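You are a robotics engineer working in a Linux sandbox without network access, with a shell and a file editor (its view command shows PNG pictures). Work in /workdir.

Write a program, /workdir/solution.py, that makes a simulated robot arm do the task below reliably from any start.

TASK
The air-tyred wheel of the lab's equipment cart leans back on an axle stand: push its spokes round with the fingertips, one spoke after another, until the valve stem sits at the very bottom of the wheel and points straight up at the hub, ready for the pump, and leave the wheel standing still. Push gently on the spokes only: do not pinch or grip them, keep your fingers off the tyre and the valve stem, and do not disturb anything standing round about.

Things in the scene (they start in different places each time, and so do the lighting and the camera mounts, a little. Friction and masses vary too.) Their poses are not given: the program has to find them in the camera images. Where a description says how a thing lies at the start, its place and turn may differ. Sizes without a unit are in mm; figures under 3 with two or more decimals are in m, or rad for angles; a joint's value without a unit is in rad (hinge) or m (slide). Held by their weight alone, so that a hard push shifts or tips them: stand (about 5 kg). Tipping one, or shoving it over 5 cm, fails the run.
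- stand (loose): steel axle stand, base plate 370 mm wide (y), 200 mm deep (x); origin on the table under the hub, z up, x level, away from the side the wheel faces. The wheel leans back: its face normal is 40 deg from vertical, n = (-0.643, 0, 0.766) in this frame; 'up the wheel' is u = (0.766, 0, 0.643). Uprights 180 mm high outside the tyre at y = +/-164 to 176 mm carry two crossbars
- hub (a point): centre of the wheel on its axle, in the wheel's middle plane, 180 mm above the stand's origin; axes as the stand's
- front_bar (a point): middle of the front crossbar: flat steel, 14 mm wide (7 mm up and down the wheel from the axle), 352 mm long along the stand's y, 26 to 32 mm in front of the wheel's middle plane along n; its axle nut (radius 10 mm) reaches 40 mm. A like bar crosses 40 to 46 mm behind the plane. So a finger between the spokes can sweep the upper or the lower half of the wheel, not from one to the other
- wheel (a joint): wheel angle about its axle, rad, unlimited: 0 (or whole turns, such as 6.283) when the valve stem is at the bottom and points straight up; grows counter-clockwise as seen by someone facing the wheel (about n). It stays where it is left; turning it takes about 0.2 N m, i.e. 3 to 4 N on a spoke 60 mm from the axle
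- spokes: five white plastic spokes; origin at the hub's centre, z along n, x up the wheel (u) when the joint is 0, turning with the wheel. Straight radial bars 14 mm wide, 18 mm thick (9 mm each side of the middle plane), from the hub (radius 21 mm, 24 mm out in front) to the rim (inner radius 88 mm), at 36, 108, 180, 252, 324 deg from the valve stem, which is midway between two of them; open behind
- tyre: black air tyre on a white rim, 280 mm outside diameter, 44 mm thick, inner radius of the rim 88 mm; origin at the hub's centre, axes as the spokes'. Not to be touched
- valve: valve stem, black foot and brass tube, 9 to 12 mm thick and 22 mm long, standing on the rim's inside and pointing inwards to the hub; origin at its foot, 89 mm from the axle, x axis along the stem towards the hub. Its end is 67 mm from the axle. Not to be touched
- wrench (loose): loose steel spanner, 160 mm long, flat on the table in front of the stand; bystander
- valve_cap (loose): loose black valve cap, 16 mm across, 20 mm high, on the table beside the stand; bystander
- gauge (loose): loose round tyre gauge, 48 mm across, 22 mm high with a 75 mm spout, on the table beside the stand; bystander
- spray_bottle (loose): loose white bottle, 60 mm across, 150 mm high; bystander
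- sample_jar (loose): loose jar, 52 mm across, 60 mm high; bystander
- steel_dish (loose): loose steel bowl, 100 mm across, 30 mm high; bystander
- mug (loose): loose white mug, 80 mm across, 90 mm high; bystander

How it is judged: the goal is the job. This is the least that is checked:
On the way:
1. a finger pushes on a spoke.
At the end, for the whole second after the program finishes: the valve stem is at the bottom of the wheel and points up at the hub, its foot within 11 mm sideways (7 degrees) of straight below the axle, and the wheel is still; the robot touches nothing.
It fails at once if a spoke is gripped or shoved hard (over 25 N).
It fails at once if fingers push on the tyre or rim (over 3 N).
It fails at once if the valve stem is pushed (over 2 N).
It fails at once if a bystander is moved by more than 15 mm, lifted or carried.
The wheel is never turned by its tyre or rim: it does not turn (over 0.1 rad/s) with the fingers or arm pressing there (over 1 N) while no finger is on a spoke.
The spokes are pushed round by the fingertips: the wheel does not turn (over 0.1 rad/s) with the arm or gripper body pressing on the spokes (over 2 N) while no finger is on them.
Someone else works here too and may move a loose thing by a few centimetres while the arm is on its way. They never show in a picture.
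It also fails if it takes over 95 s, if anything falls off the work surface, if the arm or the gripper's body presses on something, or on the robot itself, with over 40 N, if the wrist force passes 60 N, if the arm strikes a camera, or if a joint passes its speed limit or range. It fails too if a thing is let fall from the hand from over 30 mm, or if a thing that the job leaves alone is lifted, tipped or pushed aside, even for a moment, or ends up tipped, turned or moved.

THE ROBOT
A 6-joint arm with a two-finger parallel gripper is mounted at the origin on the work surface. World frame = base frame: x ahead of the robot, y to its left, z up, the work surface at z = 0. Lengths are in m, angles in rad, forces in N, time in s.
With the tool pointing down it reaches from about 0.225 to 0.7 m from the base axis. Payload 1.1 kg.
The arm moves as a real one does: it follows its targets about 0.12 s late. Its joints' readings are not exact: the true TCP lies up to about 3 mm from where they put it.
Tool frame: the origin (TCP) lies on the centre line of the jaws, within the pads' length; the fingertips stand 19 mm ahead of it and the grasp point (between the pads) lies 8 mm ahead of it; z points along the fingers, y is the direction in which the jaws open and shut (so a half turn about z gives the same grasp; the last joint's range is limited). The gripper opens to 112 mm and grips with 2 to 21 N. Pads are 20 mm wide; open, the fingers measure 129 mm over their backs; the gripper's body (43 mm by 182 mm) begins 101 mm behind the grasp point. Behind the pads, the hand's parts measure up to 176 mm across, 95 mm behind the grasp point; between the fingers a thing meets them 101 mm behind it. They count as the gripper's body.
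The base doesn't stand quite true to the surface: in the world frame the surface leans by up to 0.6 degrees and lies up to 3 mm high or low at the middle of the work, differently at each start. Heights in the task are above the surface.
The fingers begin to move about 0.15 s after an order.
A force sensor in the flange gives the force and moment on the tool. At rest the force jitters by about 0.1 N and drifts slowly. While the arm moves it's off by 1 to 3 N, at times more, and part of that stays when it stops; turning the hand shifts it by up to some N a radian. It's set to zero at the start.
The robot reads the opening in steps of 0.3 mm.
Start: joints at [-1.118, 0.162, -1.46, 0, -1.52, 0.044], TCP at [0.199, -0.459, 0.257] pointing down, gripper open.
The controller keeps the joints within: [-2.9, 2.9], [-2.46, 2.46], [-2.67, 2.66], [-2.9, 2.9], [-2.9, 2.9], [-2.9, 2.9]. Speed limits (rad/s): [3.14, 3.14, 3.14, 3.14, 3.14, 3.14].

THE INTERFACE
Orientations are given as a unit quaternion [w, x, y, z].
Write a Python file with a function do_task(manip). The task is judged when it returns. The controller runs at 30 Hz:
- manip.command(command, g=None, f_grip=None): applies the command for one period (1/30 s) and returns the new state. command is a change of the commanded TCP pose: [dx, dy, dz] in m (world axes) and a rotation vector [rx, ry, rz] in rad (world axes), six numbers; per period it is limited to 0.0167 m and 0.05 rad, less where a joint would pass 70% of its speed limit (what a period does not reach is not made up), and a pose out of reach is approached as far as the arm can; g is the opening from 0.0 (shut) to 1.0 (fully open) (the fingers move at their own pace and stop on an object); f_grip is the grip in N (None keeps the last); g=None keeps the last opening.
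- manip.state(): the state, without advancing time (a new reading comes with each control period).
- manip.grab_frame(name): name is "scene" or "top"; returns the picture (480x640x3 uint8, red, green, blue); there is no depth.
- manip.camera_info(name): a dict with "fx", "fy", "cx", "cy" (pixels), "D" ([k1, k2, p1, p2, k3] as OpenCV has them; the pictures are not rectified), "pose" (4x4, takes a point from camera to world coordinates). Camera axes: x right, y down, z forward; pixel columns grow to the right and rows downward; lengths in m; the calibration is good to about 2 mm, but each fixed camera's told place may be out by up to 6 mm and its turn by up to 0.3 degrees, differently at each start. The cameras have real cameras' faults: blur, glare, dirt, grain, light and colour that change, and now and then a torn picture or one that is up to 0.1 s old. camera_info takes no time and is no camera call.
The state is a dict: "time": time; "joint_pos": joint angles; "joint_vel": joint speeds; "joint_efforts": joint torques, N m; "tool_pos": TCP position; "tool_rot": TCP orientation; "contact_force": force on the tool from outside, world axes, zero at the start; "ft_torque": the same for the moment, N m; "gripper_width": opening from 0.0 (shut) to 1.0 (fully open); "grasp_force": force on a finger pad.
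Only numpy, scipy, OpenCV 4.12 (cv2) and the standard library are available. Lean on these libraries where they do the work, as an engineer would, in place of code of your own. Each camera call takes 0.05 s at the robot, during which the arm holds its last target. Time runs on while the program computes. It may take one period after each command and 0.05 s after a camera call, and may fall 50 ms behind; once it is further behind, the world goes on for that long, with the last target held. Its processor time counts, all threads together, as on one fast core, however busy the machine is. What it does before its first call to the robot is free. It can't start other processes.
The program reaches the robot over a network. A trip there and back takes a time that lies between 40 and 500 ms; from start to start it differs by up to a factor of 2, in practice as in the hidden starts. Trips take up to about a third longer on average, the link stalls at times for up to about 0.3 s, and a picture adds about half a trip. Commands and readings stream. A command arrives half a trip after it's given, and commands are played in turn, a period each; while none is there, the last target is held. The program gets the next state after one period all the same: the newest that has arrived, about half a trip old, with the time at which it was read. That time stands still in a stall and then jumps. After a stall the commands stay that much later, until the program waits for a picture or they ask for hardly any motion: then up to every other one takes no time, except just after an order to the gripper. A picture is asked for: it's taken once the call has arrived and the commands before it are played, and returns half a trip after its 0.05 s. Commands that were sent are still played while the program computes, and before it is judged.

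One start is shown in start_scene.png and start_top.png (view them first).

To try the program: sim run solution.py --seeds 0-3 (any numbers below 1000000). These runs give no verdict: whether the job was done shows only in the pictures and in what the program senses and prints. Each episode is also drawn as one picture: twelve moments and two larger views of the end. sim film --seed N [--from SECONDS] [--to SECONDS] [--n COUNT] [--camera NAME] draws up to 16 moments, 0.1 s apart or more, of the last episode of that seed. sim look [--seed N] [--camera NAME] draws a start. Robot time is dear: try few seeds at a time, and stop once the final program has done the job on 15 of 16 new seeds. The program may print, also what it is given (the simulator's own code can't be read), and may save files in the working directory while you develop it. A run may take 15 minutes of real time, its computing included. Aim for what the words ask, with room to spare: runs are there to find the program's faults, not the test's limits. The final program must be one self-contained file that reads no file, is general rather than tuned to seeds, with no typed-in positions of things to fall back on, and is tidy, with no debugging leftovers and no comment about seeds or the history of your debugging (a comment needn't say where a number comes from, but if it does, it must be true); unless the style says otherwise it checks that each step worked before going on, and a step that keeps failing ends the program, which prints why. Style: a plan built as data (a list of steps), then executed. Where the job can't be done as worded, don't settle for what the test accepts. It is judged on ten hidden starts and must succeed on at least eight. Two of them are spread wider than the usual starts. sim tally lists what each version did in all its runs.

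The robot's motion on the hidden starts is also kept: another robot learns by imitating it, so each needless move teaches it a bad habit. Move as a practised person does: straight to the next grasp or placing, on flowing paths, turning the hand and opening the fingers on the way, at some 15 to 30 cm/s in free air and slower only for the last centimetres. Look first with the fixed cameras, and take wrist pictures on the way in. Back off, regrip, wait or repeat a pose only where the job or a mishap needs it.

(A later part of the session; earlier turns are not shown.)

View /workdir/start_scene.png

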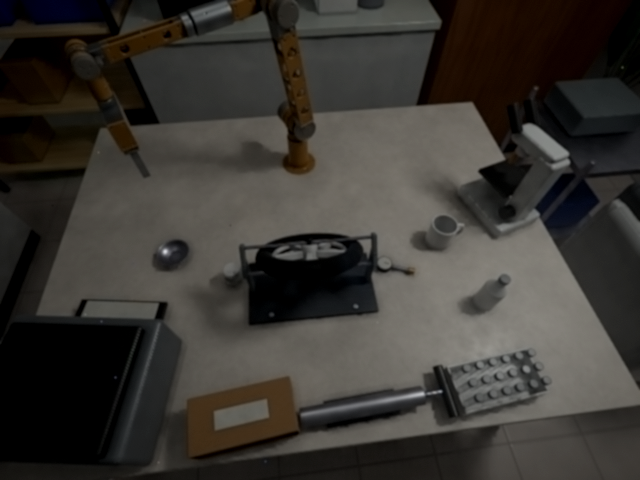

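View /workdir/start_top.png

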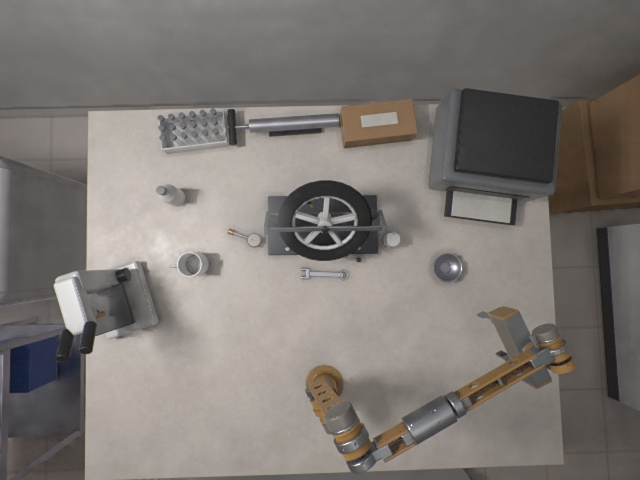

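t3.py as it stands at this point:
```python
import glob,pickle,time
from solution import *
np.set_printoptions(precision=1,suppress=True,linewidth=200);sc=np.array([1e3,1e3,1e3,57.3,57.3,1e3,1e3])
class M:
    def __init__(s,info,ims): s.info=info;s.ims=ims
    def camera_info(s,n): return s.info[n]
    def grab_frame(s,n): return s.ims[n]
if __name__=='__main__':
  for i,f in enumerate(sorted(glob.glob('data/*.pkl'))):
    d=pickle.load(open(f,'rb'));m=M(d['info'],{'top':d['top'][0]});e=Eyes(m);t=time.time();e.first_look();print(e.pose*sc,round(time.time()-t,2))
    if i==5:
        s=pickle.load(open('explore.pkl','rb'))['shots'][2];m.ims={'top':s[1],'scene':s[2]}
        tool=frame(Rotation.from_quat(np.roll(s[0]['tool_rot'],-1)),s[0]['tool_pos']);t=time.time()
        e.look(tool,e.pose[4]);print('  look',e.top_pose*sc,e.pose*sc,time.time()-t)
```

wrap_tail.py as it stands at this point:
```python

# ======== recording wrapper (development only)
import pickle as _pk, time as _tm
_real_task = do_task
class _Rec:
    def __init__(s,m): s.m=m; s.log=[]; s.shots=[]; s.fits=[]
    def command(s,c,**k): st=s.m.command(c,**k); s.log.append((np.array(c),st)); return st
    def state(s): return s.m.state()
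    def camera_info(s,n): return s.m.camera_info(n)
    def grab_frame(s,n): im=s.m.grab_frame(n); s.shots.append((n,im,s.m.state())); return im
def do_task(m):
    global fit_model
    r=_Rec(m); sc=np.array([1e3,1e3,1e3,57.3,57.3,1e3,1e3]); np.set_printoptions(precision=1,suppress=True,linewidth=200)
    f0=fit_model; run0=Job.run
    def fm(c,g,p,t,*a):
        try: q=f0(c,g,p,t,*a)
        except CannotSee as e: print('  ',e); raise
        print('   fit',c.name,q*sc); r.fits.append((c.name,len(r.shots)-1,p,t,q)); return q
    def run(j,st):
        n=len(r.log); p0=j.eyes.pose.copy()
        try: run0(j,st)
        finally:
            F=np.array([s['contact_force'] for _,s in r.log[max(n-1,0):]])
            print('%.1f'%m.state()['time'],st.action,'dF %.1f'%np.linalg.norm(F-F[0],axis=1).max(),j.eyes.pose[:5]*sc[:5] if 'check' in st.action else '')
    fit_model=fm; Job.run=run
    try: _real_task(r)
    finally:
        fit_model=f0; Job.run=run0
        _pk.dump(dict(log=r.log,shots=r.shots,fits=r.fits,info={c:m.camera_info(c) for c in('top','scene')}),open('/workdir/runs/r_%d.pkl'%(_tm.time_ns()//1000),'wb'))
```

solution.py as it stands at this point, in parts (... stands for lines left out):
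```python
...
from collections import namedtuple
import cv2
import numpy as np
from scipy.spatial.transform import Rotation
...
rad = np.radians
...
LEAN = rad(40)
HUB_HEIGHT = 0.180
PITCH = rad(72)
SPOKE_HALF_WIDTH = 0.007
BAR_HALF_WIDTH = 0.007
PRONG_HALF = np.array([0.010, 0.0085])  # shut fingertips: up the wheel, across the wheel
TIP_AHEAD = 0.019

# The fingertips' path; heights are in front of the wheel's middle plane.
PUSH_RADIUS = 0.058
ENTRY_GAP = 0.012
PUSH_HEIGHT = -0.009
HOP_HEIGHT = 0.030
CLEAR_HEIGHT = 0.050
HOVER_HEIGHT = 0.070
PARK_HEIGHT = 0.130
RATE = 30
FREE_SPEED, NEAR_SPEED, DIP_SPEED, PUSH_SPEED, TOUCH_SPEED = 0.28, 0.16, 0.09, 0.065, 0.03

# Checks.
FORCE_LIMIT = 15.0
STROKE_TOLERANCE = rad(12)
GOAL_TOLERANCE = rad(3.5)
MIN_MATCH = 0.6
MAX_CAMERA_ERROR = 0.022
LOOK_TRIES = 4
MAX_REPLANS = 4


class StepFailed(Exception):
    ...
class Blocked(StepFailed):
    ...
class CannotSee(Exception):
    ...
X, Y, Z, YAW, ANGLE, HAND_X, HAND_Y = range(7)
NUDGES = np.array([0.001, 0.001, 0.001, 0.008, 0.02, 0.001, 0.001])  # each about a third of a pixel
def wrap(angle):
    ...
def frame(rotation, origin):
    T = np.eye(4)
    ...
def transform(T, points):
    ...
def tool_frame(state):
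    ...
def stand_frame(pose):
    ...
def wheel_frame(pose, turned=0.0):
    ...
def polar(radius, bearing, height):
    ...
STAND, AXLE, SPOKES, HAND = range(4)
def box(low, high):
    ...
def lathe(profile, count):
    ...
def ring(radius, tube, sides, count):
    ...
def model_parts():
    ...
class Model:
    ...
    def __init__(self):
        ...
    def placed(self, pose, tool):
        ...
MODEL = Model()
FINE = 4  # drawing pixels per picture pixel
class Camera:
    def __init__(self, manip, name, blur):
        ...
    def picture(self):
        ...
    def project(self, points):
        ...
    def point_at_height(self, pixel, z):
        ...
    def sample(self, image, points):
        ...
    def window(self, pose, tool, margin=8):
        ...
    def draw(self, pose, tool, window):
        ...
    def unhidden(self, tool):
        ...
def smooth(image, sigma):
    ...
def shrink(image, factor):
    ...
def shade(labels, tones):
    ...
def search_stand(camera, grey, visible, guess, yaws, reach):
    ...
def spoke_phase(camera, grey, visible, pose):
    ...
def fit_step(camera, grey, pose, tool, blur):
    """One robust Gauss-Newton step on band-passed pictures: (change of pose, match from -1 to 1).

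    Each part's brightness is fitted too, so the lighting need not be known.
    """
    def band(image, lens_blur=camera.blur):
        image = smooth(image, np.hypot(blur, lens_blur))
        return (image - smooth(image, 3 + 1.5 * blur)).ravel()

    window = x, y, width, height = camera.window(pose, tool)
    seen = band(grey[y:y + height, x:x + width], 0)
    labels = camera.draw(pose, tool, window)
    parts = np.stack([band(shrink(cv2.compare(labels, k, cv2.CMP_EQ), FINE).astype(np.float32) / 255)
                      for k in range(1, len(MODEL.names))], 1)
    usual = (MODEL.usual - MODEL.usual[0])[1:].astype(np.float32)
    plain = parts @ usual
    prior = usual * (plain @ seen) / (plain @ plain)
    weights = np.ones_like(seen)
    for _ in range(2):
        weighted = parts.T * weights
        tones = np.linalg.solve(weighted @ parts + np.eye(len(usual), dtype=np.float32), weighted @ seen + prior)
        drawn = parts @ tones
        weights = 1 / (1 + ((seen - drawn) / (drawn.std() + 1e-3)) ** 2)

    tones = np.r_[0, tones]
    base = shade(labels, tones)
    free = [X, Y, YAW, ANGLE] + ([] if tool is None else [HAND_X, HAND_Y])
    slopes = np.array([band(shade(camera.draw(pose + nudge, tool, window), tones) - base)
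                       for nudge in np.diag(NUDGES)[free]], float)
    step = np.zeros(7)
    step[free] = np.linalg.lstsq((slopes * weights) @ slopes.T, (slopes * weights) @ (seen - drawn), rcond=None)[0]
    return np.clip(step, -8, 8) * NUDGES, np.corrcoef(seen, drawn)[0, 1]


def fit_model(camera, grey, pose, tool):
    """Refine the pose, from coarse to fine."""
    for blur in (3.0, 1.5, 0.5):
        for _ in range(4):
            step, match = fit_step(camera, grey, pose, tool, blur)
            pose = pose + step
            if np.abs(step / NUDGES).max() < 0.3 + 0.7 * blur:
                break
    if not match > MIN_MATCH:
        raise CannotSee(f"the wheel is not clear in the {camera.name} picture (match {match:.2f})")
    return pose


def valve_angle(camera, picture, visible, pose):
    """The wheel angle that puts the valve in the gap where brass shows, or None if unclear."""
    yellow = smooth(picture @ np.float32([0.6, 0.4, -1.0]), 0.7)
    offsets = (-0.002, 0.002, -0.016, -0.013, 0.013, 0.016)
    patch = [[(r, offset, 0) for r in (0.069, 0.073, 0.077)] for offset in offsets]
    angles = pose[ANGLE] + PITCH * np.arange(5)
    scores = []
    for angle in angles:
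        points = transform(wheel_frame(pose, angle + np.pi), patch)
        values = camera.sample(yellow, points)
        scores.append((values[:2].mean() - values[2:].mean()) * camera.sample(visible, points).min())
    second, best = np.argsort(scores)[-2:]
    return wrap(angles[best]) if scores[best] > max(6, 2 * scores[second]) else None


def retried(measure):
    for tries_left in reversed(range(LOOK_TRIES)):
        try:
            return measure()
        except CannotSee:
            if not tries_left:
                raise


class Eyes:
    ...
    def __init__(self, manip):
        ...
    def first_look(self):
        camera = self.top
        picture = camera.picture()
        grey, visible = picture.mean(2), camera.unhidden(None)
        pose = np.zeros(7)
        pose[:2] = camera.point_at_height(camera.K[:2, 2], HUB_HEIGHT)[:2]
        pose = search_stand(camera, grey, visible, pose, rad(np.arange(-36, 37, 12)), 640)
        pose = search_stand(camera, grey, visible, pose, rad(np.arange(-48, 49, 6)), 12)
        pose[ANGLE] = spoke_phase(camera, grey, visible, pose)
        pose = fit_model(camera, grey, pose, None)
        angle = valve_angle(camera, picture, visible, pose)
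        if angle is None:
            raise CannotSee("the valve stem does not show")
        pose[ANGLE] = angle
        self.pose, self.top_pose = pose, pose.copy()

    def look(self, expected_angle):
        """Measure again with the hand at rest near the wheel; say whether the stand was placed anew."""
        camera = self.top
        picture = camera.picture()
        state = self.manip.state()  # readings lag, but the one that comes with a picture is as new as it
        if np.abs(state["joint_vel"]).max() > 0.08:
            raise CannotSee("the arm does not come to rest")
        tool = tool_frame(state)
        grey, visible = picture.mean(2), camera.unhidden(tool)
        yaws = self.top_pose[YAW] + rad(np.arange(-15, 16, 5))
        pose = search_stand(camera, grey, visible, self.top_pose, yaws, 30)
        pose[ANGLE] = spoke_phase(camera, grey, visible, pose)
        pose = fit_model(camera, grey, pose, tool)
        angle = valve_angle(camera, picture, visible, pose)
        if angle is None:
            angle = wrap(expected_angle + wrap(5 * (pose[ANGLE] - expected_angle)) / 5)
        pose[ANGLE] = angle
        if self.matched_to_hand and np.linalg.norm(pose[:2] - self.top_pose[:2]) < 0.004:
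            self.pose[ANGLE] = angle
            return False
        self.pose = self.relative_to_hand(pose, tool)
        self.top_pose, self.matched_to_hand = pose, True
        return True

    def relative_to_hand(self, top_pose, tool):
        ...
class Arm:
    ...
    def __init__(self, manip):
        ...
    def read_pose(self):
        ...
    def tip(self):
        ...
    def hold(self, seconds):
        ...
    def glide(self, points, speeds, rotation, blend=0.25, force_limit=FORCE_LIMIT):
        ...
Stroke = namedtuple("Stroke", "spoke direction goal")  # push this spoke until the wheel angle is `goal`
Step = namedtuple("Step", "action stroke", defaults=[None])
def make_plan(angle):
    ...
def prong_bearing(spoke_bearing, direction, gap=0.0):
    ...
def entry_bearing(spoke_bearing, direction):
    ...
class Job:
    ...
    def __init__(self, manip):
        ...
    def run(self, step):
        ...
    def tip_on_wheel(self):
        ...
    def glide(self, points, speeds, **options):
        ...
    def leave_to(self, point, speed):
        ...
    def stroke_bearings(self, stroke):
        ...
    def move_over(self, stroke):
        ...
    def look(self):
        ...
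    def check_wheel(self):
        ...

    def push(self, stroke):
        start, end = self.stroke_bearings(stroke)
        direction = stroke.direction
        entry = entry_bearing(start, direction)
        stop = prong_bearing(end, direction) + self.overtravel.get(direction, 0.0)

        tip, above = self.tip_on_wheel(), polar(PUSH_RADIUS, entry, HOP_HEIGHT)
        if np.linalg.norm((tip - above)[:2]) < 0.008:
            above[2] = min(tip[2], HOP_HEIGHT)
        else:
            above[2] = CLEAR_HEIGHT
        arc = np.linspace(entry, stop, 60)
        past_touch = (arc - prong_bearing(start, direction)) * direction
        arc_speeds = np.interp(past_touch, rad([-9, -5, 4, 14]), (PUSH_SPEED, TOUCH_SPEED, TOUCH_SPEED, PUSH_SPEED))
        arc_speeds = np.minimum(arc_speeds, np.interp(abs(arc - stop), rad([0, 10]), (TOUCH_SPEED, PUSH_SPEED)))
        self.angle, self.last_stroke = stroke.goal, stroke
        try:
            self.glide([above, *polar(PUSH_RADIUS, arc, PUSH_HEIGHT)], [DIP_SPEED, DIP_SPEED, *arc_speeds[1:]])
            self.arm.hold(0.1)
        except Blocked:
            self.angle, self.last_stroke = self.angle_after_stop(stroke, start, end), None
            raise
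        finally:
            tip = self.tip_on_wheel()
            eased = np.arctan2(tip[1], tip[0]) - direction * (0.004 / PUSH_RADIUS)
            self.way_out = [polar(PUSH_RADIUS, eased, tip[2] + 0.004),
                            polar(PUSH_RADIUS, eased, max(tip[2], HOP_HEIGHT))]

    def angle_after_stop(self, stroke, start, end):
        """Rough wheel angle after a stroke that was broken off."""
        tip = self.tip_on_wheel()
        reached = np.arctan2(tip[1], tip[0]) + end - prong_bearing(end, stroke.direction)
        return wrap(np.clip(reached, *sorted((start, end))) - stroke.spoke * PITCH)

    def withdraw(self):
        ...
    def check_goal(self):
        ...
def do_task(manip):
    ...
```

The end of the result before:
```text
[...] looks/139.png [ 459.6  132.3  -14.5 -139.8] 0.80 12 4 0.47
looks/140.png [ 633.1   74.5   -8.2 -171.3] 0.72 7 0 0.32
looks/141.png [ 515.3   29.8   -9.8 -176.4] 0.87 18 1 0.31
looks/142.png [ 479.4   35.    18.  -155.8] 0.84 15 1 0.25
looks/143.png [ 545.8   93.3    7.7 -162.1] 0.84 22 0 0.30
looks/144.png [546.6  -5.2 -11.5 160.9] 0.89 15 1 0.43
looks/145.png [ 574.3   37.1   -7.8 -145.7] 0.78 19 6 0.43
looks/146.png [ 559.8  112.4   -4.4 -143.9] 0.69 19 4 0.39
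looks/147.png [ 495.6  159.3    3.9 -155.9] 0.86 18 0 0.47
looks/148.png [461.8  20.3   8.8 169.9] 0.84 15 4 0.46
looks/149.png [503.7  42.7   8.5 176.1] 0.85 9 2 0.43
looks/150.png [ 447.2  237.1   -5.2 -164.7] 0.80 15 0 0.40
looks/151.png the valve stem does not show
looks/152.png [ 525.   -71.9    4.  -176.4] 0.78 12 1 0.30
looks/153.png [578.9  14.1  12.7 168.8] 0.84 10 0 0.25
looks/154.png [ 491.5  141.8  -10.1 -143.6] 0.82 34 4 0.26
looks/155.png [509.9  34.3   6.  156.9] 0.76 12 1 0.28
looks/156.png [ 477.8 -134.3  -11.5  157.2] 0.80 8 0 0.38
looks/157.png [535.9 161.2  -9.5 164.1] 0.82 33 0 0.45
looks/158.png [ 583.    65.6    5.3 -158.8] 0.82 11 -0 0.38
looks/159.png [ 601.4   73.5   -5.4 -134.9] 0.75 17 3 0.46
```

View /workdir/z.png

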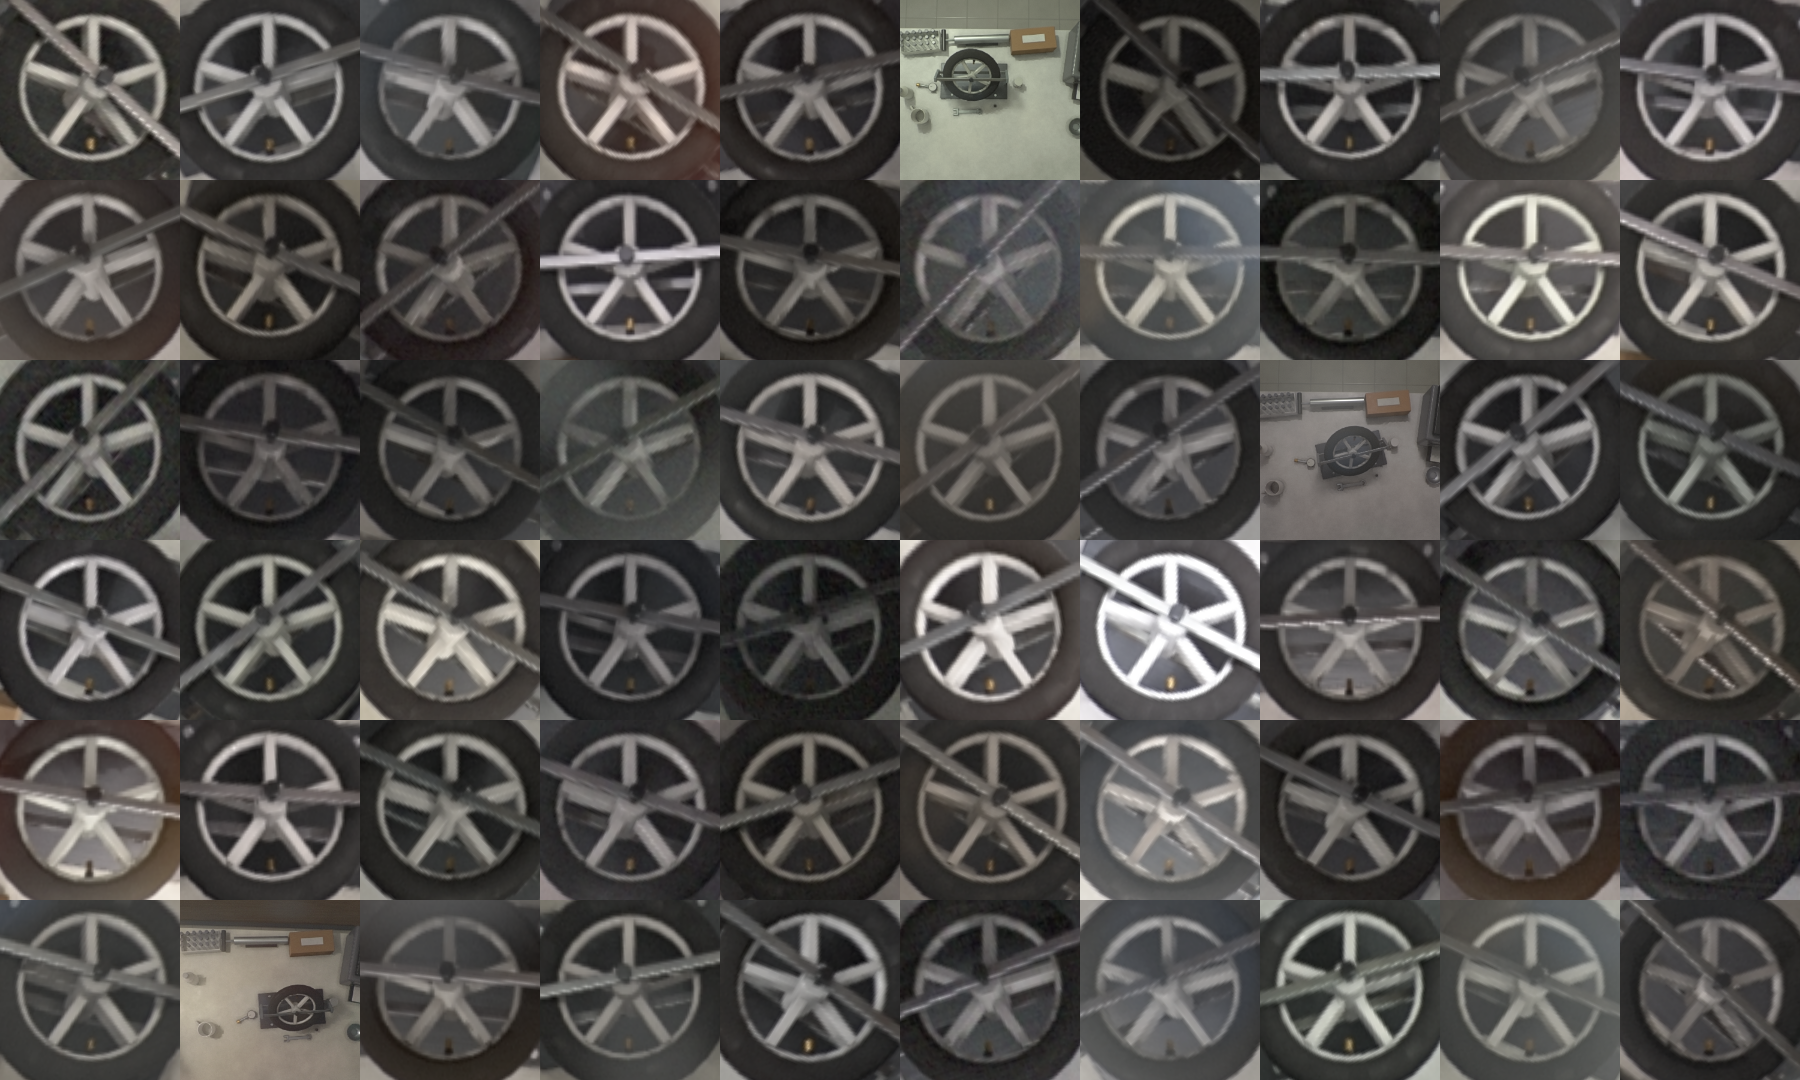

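```bash
cd /workdir; cat > t6.py <<'E'
from t3 import *
import solution as S
from multiprocessing import Pool
info=pickle.load(open(sorted(glob.glob('data/*'))[3],'rb'))['info']
def one(f):
    if f.endswith('png'): m=M(info,{'top':cv2.imread(f)[...,::-1].copy()})
    else: d=pickle.load(open(f,'rb'));m=M(d['info'],{'top':d['top'][0]})
    e=Eyes(m)
    try: e.first_look();return f,m.info,m.ims,e.pose,True
    except CannotSee:
        v=S.valve_angle;S.valve_angle=lambda c,p,vi,po:po[4];e.first_look();S.valve_angle=v
        return f,m.info,m.ims,e.pose,False
with Pool(4) as p:R=p.map(one,sorted(glob.glob('looks/*'))+sorted(glob.glob('data/*')))
pickle.dump(R,open('valves.pkl','wb'));T=[]
for k in(105,127,151,115,137,140):
    f,info,ims,p,ok=R[k-100];c=Camera(M(info,ims),'top',.6);pic=c.picture();print(f,p*sc)
    u,v=np.meshgrid(np.linspace(.11,-.11,500),np.linspace(.11,-.11,500),indexing='ij')
    o=c.sample(pic,transform(wheel_frame(p),np.stack([u,v,0*u],-1)))[...,::-1];T.append(((o-o.min())/np.ptp(o)*255).astype('uint8'))
cv2.imwrite('z.png',np.vstack([np.hstack(T[:3]),np.hstack(T[3:])]))
E
OMP_NUM_THREADS=1 OPENBLAS_NUM_THREADS=1 python3 t6.py
```

View /workdir/z.png

```text
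looks/105.png [626.9 125.3   0.    0.6  26.8   0.    0. ]
looks/127.png [550.8  23.3   0.   14.8  19.2   0.    0. ]
looks/151.png [471.3 -93.3   0.    6.2  32.4   0.    0. ]
looks/115.png [538.6  90.1   0.   13.1 134.3   0.    0. ]
looks/137.png [607.3  68.9   0.    6.7 177.    0.    0. ]
looks/140.png [ 633.1   74.5    0.    -8.2 -171.3    0.     0. ]
```

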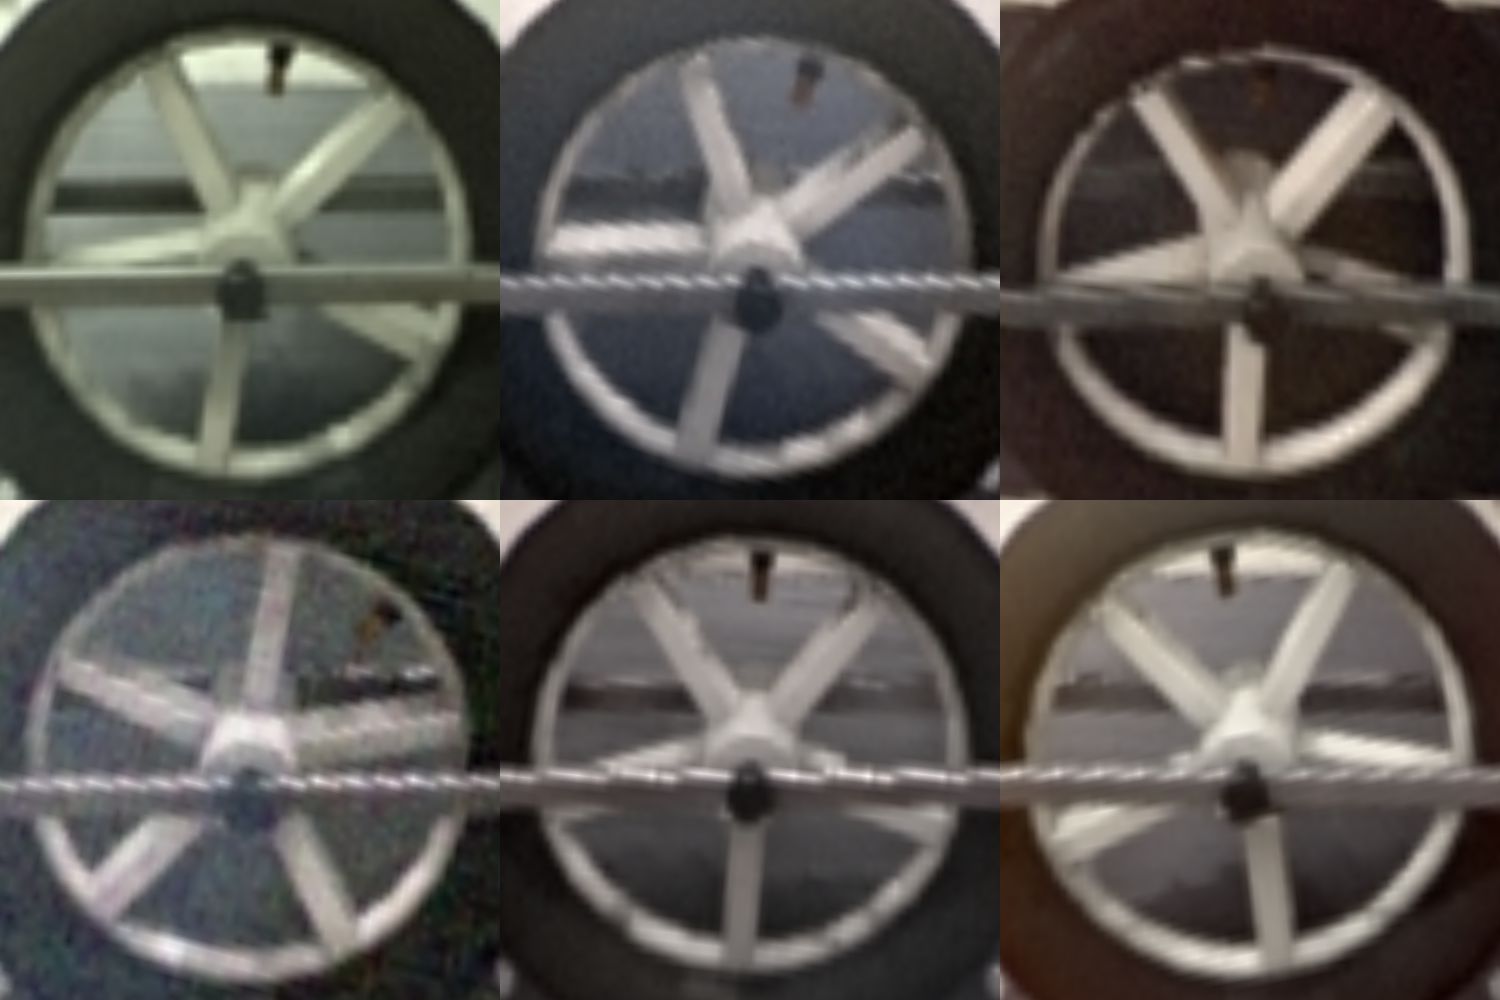

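```bash
cd /workdir; cat > t7.py <<'E'
from t3 import *
np.set_printoptions(precision=2)
R=pickle.load(open('valves.pkl','rb'));items=[]
for f,info,ims,p,ok in R:
    if not ok:p[4]+=2*PITCH
    items.append((f,info,ims['top'],p,None))
for f in sorted(glob.glob('runs/*'))[2:]:
    d=pickle.load(open(f,'rb'));F=[x for x in d['fits'] if x[0]=='top'];th=[x for x in d['fits'] if x[0]=='scene'][0][2][4]
    for (n,i,_,tool,p),e in zip(F[1:],(th,np.sign(th)*PITCH,0)):
        p=p.copy();p[4]=e+wrap(5*(p[4]-e))/5;items.append((f[-10:]+'%d'%i,d['info'],d['shots'][i][1],p,tool))
X=[]
for f,info,im,p,tool in items:
    c=Camera(M(info,{'top':im}),'top',.6);L=np.log(smooth(c.picture().clip(0),.7)+20);vis=c.unhidden(tool)
    hue=L@np.float32([.8,.2,-1]);lum=L.mean(2);row=[]
    for k in range(5):
        T=wheel_frame(p,p[4]+np.pi+k*PITCH)
        def ridge(img,rs):
            pts=transform(T,[[(r,o,0) for r in rs] for o in(-.013,-.010,-.002,.002,.010,.013)]);v=c.sample(img,pts).reshape(3,-1).mean(1)
            return (v[1]-v[[0,2]])*c.sample(vis,pts).min()
        h=ridge(hue,(.069,.072,.075,.078));b=ridge(lum,(.069,.072,.075));ft=-ridge(lum,(.080,.083))
        row.append([h.mean(),h.min(),max(b.min(),-b.max(),0),max(ft.min(),0)])
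    X.append(row)
X=np.array(X)
for j in range(4):print(j,'true',np.percentile(X[:,0,j],[0,2,10,50]),'false',np.percentile(X[:,1:,j],[50,90,99,100]))
for w in([1,0,0,0],[0,1,0,0],[1,0,0,.3],[1,0,.3,.3],[0,1,.3,.3],[1,0,.5,.5]):
    s=X@np.array(w,float);o=np.argsort(s[:,0]-s[:,1:].max(1))[:5];print(w,[(items[i][0][-7:],round(float(s[i,0]),3),round(float(s[i,1:].max()),3)) for i in o],'maxfalse %.3f'%s[:,1:].max())
E
python3 t7.py
```

```text
0 true [0.   0.   0.07 0.2 ] false [-0.    0.02  0.04  0.11]
1 true [0.   0.   0.07 0.19] false [-0.01  0.01  0.03  0.07]
2 true [0.   0.   0.   0.13] false [0.   0.06 0.24 0.39]
3 true [0.  0.  0.  0.1] false [0.   0.05 0.15 0.32]
[1, 0, 0, 0] [('54.pkl4', 0.0, 0.008), ('54.pkl3', 0.0, 0.002), ('65.pkl3', 0.0, 0.001), ('47.pkl3', 0.0, 0.0), ('18.pkl4', 0.0, 0.0)] maxfalse 0.114
[0, 1, 0, 0] [('65.pkl3', 0.0, 0.001), ('18.pkl4', 0.0, 0.0), ('54.pkl4', 0.0, 0.0), ('18.pkl3', 0.0, 0.0), ('31.pkl3', 0.0, 0.0)] maxfalse 0.070
[1, 0, 0, 0.3] [('54.pkl4', 0.0, 0.026), ('65.pkl3', 0.0, 0.011), ('47.pkl3', 0.0, 0.005), ('54.pkl3', 0.0, 0.002), ('31.pkl3', 0.0, 0.002)] maxfalse 0.132
[1, 0, 0.3, 0.3] [('54.pkl4', 0.0, 0.028), ('65.pkl3', 0.0, 0.016), ('18.pkl4', 0.0, 0.012), ('47.pkl3', 0.0, 0.005), ('54.pkl3', 0.0, 0.002)] maxfalse 0.136
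[0, 1, 0.3, 0.3] [('54.pkl4', 0.0, 0.018), ('65.pkl3', 0.0, 0.013), ('18.pkl4', 0.0, 0.006), ('31.pkl3', 0.0, 0.002), ('54.pkl3', 0.0, 0.0)] maxfalse 0.129
[1, 0, 0.5, 0.5] [('54.pkl4', 0.0, 0.042), ('65.pkl3', 0.0, 0.026), ('18.pkl4', 0.0, 0.022), ('47.pkl3', 0.0, 0.01), ('31.pkl3', 0.0, 0.003)] maxfalse 0.213
```

```bash
cd /workdir; cat >> t7.py <<'E'
print('---');keep=[i for i in range(len(X)) if X[i,0].any()];print(len(X),len(keep),[items[i][0] for i in range(len(X)) if i not in keep])
for w in([1,0,0,0],[0,1,0,0],[0,1,0,.15],[0,1,0,.3],[0,1,.1,.2],[.5,.5,0,.2]):
    s=X[keep]@np.array(w,float);o=np.argsort(s[:,0]-s[:,1:].max(1))[:5];print(w,[(items[keep[i]][0][-7:],round(float(s[i,0]),3),round(float(s[i,1:].max()),3)) for i in o],'maxfalse %.3f'%s[:,1:].max(), 'mintrue %.3f'%s[:,0].min())
E
python3 t7.py | sed -n '/---/,$p'
```

```text
---
87 80 ['127231.pkl3', '552065.pkl3', '259647.pkl3', '051818.pkl3', '051818.pkl4', '223454.pkl3', '223454.pkl4']
[1, 0, 0, 0] [('127.png', 0.051, -0.001), ('151.png', 0.071, 0.007), ('156.png', 0.076, 0.003), ('137.png', 0.101, 0.027), ('105.png', 0.076, 0.001)] maxfalse 0.114 mintrue 0.051
[0, 1, 0, 0] [('127.png', 0.048, -0.008), ('151.png', 0.067, 0.006), ('105.png', 0.071, 0.0), ('156.png', 0.076, -0.001), ('137.png', 0.099, 0.017)] maxfalse 0.070 mintrue 0.048
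[0, 1, 0, 0.15] [('151.png', 0.076, 0.018), ('127.png', 0.069, -0.007), ('65.pkl4', 0.123, 0.038), ('123.png', 0.103, 0.008), ('153.png', 0.108, 0.005)] maxfalse 0.079 mintrue 0.069
[0, 1, 0, 0.3] [('151.png', 0.084, 0.029), ('65.pkl4', 0.123, 0.038), ('127.png', 0.09, -0.003), ('123.png', 0.107, 0.008), ('153.png', 0.116, 0.015)] maxfalse 0.088 mintrue 0.084
[0, 1, 0.1, 0.2] [('151.png', 0.078, 0.022), ('127.png', 0.084, -0.005), ('123.png', 0.11, 0.02), ('65.pkl4', 0.137, 0.038), ('153.png', 0.12, 0.008)] maxfalse 0.082 mintrue 0.078
[0.5, 0.5, 0, 0.2] [('151.png', 0.081, 0.022), ('127.png', 0.077, -0.001), ('65.pkl4', 0.124, 0.041), ('123.png', 0.105, 0.014), ('153.png', 0.114, 0.012)] maxfalse 0.104 mintrue 0.077
```

```bash
cd /workdir; python3 - <<'E'
s=open('solution.py').read()
def rep(a,b):
    global s
    assert s.count(a)==1,a
    s=s.replace(a,b)
a=s.index('def valve_angle');b=s.index('def retried')
s=s[:a]+'''def valve_angle(camera, picture, visible, pose, least_score):
    """The wheel angle that puts the valve in the gap where it shows, or None if that is unclear.

    The tube shows as a stripe more brassy than both its sides, the foot as a darker one.
    """
    logs = np.log(smooth(picture.clip(0), 0.7) + 20)
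    brassy, dark = logs @ np.float32([0.8, 0.2, -1.0]), -logs.mean(2)

    def stripe(image, angle, radii):
        patch = [[(r, side, 0) for r in radii] for side in (-0.013, -0.010, -0.002, 0.002, 0.010, 0.013)]
        points = transform(wheel_frame(pose, angle + np.pi), patch)
        left, middle, right = camera.sample(image, points).reshape(3, -1).mean(1)
        return (middle - max(left, right)) * camera.sample(visible, points).min()

    angles = pose[ANGLE] + PITCH * np.arange(5)
    scores = [stripe(brassy, angle, (0.069, 0.072, 0.075, 0.078))
              + 0.2 * max(0, stripe(dark, angle, (0.080, 0.083))) for angle in angles]
    second, best = np.argsort(scores)[-2:]
    return wrap(angles[best]) if scores[best] > max(least_score, 1.6 * scores[second]) else None


'''+s[b:]
rep('''        angle = valve_angle(camera, picture, visible, pose)
        if angle is None:
            raise''','''        angle = valve_angle(camera, picture, visible, pose, 0.035)
        if angle is None:
            raise''')
rep('''        angle = valve_angle(camera, picture, visible, pose)
        if angle is None:
''','''        angle = valve_angle(camera, picture, visible, pose, 0.15)
        if angle is None:  # the valve is faint or behind the hand: follow it by the spokes
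''')
rep('MIN_MATCH = 0.6','MIN_MATCH = 0.55')
rep('''        tip, above = self.tip_on_wheel(), polar(PUSH_RADIUS, entry, HOP_HEIGHT)
        if np.linalg.norm((tip - above)[:2]) < 0.008:
            above[2] = min(tip[2], HOP_HEIGHT)
        else:
            above[2] = CLEAR_HEIGHT
''','''        tip = self.tip_on_wheel()
        above = polar(PUSH_RADIUS, entry, np.clip(tip[2] - 0.025, DIP_HEIGHT, CLEAR_HEIGHT))
        if np.linalg.norm((tip - above)[:2]) > 0.018:  # the stand has been moved
            self.glide([(*above[:2], CLEAR_HEIGHT)], [NEAR_SPEED])
''')
rep("HOP_HEIGHT = 0.030","DIP_HEIGHT = 0.020\nHOP_HEIGHT = 0.030")
open('solution.py','w').write(s)
w=open('wrap_tail.py').read()
w=w.replace("q*sc); r.fits","q*sc,'%.2f'%_last[0]); r.fits").replace("_real_task = do_task","""_real_task = do_task
_last=[0]; _fs=fit_step
def fit_step(*a):
    o=_fs(*a); _last[0]=o[1]; return o""")
open('wrap_tail.py','w').write(w)
E
cat > fault_tail.py <<'E'
_fl=Eyes.first_look
def _bad(s):
    _fl(s)
    for p in(s.pose,s.top_pose): p[:4]+=[.025,-.03,0,.12]
Eyes.first_look=_bad
_cm=_Rec.command
def _spike(s,c,**k):
    st=dict(_cm(s,c,**k))
    if 165<len(s.log)<169: st['contact_force']=st['contact_force']+[0,20,0]
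    return st
_Rec.command=_spike
E
export OMP_NUM_THREADS=1 OPENBLAS_NUM_THREADS=1; python3 t6.py >/dev/null; python3 -c "
import pickle,numpy as np
R=pickle.load(open('valves.pkl','rb'));print(sum(r[4] for r in R),len(R),min(abs(np.degrees(r[3][4])) for r in R))"
cat solution.py wrap_tail.py fault_tail.py > fault.py; sim run fault.py --seeds 105
```

```text
72 72 134.2947840404461
seed 105: ran (20.5 s, 0.73 s of it while the program computed)
  peaks (forces smoothed over 0.04 s; joint_speed as a share of its limit): {'wrist_N': 6.66, 'joint_speed': 0.39}
  printed:
       fit top [646.  127.5   0.    0.   26.4   0.    0. ] 0.72
    3.8 move_over dF 7.2 
       fit top [645.9 127.3   0.    0.   31.    4.    7.3] 0.73
       fit scene [631.5 118.1   0.    0.3 170.9 -11.6  -2.1] 0.79
    4.8 check_wheel dF 0.9 [642.3 120.3  -1.5   0.  175. ]
    6.6 push dF 2.1 
    Step 'push' failed: the hand met a force of 20 N.
       fit top [645.6 127.2   0.   -0.1  26.2   5.4   7.4] 0.68
    9.1 move_over dF 2.5 
       fit top [646.1 127.4   0.   -0.1  28.7   5.4   8.1] 0.72
    9.7 check_wheel dF 0.8 [642.3 120.3  -1.5   0.  172.7]
    13.0 push dF 7.7 
    14.2 move_over dF 6.9 
       fit top [645.7 127.3   0.    0.2   2.6   3.3   8.2] 0.73
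    14.8 check_wheel dF 0.9 [642.3 120.3  -1.5   0.   74.6]
    17.2 push dF 7.0 
    18.6 withdraw dF 5.3 
       fit top [645.7 127.3   0.   -0.1  -2.9   5.1   7.9] 0.74
    19.1 check_goal dF 1.4 [642.3 120.3  -1.5   0.   -2.9]
    Done: the valve is 2.9 deg from the bottom.
seed 105 drawn, picture: /workdir/pics/film_21_105.png
1 run
```

```bash
cd /workdir; cat > t8.py <<'E'
from t3 import *
from multiprocessing import Pool
def one(a):
    f,info,im,p,tool=a;c=Camera(M(info,{'top':im}),'top',.6);g=c.picture().mean(2);o=[];t=time.time()
    for d in(-7,0,7):
        q=p.copy();q[4]+=rad(d)
        try:o.append(np.degrees(fit_model(c,g,q,tool)[4]-p[4]))
        except CannotSee:o.append(99)
    return f,np.degrees(p[4]),np.array(o),(time.time()-t)/3
items=[(f,info,ims['top'],p,None) for f,info,ims,p,ok in pickle.load(open('valves.pkl','rb'))]
d=pickle.load(open(sorted(glob.glob('runs/*'))[7],'rb'))
items+=[('run%d'%i,d['info'],d['shots'][i][1],p,tool) for n,i,_,tool,p in d['fits'] if n=='top']
with Pool(4) as p:R=p.map(one,items)
for f,a,o,t in R:
    if np.ptp(o)>1.5 or f[:3]=='run':print(f,a+o)
print('spread',np.percentile([np.ptp(r[2]) for r in R],[50,90,100]),'time',np.mean([r[3] for r in R]))
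T=[]
for f,info,im,p,tool in items[-6:]:
    c=Camera(M(info,{'top':im}),'top',.6);pic=c.picture();p=fit_model(c,pic.mean(2),p,tool)
    x,y=(c.project(wheel_frame(p)[:3,3])-37).astype(int);L=c.draw(p,tool,(x,y,74,74))
    o=cv2.resize(pic[y:y+74,x:x+74,::-1]*1.3,None,fx=4,fy=4,interpolation=cv2.INTER_CUBIC).clip(0,255).astype('uint8');o2=o.copy()
    o2[(cv2.dilate(L,np.ones((2,2)))!=cv2.erode(L,np.ones((2,2))))]=(0,0,255);T.append(np.vstack([o,o2]))
cv2.imwrite('z.png',np.hstack(T))
E
export OMP_NUM_THREADS=1 OPENBLAS_NUM_THREADS=1; python3 t8.py
```

View /workdir/z.png

```text
looks/111.png [-157.1 -156.5 -155.3]
run0 [269.4 269.4 269.4]
run1 [170.5 174.1 175.3]
run3 [169.8 170.1 170.4]
run4 [169.9 171.4 172.1]
run5 [73.7 73.8 74.9]
run6 [-3.  -3.1 -2.9]
spread [0.5 0.9 4.9] time 0.21121788738120315
Traceback (most recent call last):
  File "/workdir/t8.py", line 19, in <module>
    c=Camera(M(info,{'top':im}),'top',.6);pic=c.picture();p=fit_model(c,pic.mean(2),p,tool)
                                                            ~~~~~~~~~^^^^^^^^^^^^^^^^^^^^^^
  File "/workdir/solution.py", line 339, in fit_model
    raise CannotSee(f"the wheel is not clear in the {camera.name} picture (match {match:.2f})")
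solution.CannotSee: the wheel is not clear in the top picture (match 0.17)
```

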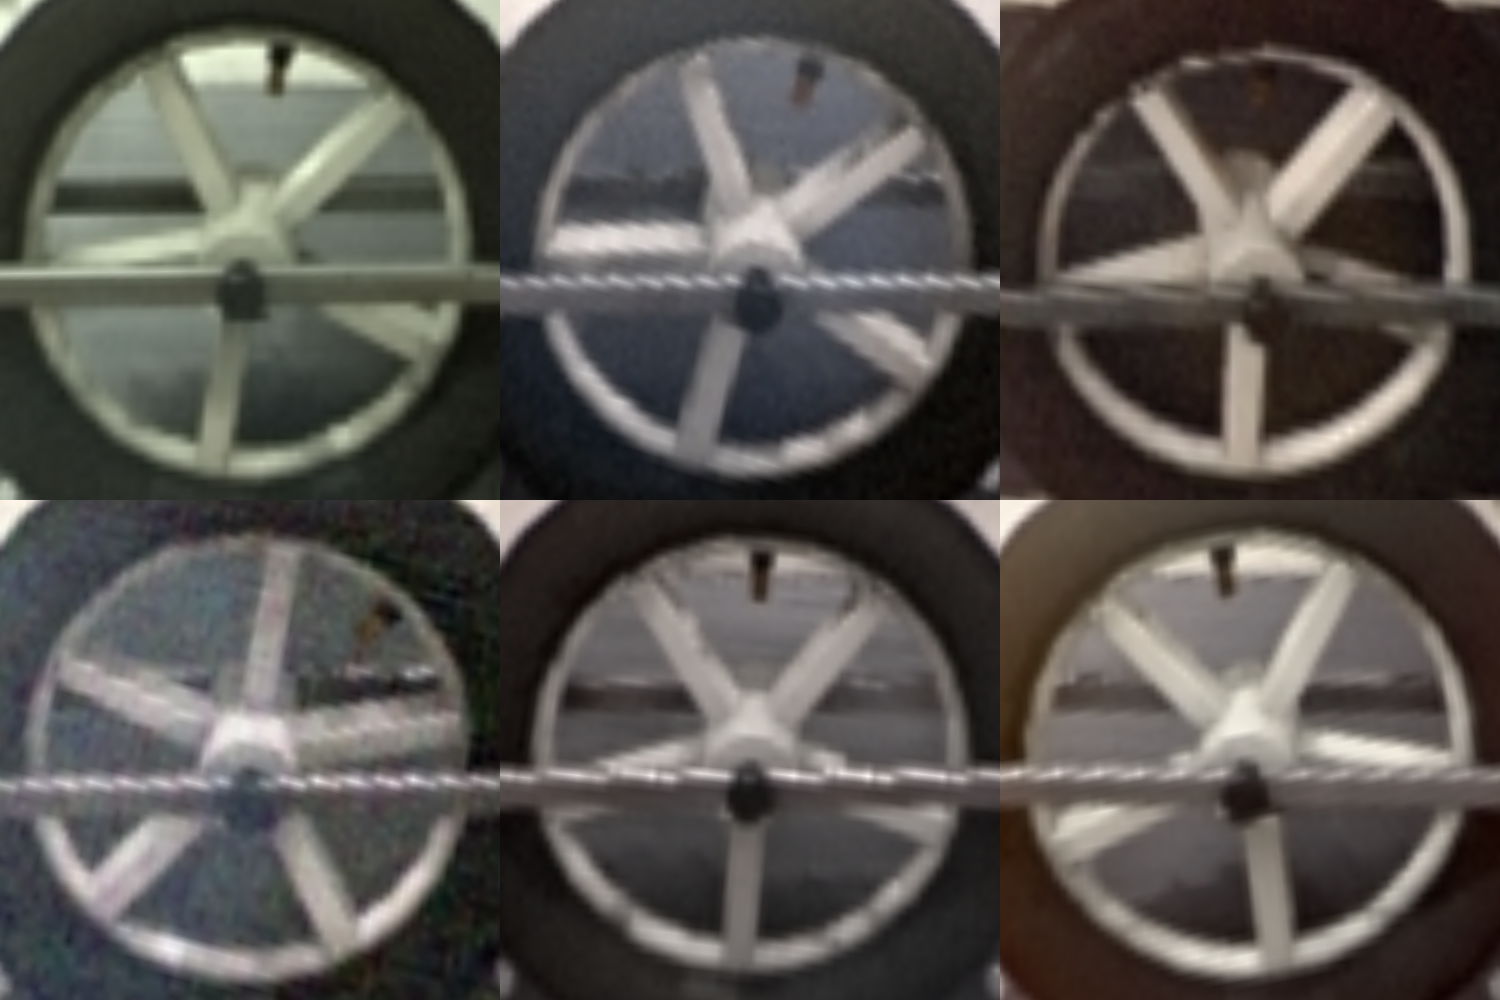

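```bash
cd /workdir; python3 - <<'E'
s=open('solution.py').read()
def rep(a,b):
    global s
    assert s.count(a)==1,a
    s=s.replace(a,b)
a=s.index('    weights = np.ones_like(seen)');b=s.index('def fit_model')
s=s[:a]+'''    tones = np.linalg.solve(parts.T @ parts + np.eye(len(usual), dtype=np.float32), parts.T @ seen + prior)
    drawn = parts @ tones
    weights = 1 / (1 + ((seen - drawn) / (drawn.std() + 1e-3)) ** 2)

    base = shade(labels, np.r_[0, tones])
    free = [X, Y, YAW, ANGLE] + ([] if tool is None else [HAND_X, HAND_Y])
    slopes = [band(shade(camera.draw(pose + nudge, tool, window), np.r_[0, tones]) - base)
              for nudge in np.diag(NUDGES)[free]]
    columns = np.column_stack([*slopes, parts])
    weighted = columns.T * weights
    solution = np.linalg.solve(weighted @ columns + np.eye(len(weighted)),
                               weighted @ seen + np.r_[np.zeros(len(free)), prior])
    step = np.zeros(7)
    step[free] = solution[:len(free)]
    return np.clip(step, -8, 8) * NUDGES, np.corrcoef(seen, drawn)[0, 1]


'''+s[b:]
open('solution.py','w').write(s)
E
sed -i "s/in d\['fits'\] if n=='top'\]/in d['fits'][1:] if n=='top']/; s/items\[-6:\]/items[-5:]/" t8.py
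export OMP_NUM_THREADS=1 OPENBLAS_NUM_THREADS=1; python3 t8.py
```

View /workdir/z.png

```text
run1 [171.5 174.  174.6]
run3 [170.  170.2 170.2]
run4 [170.4 171.5 171.5]
run5 [73.8 73.8 74. ]
run6 [-3.  -3.2 -2.9]
spread [0.1 0.2 3.2] time 0.22582056408836731
```

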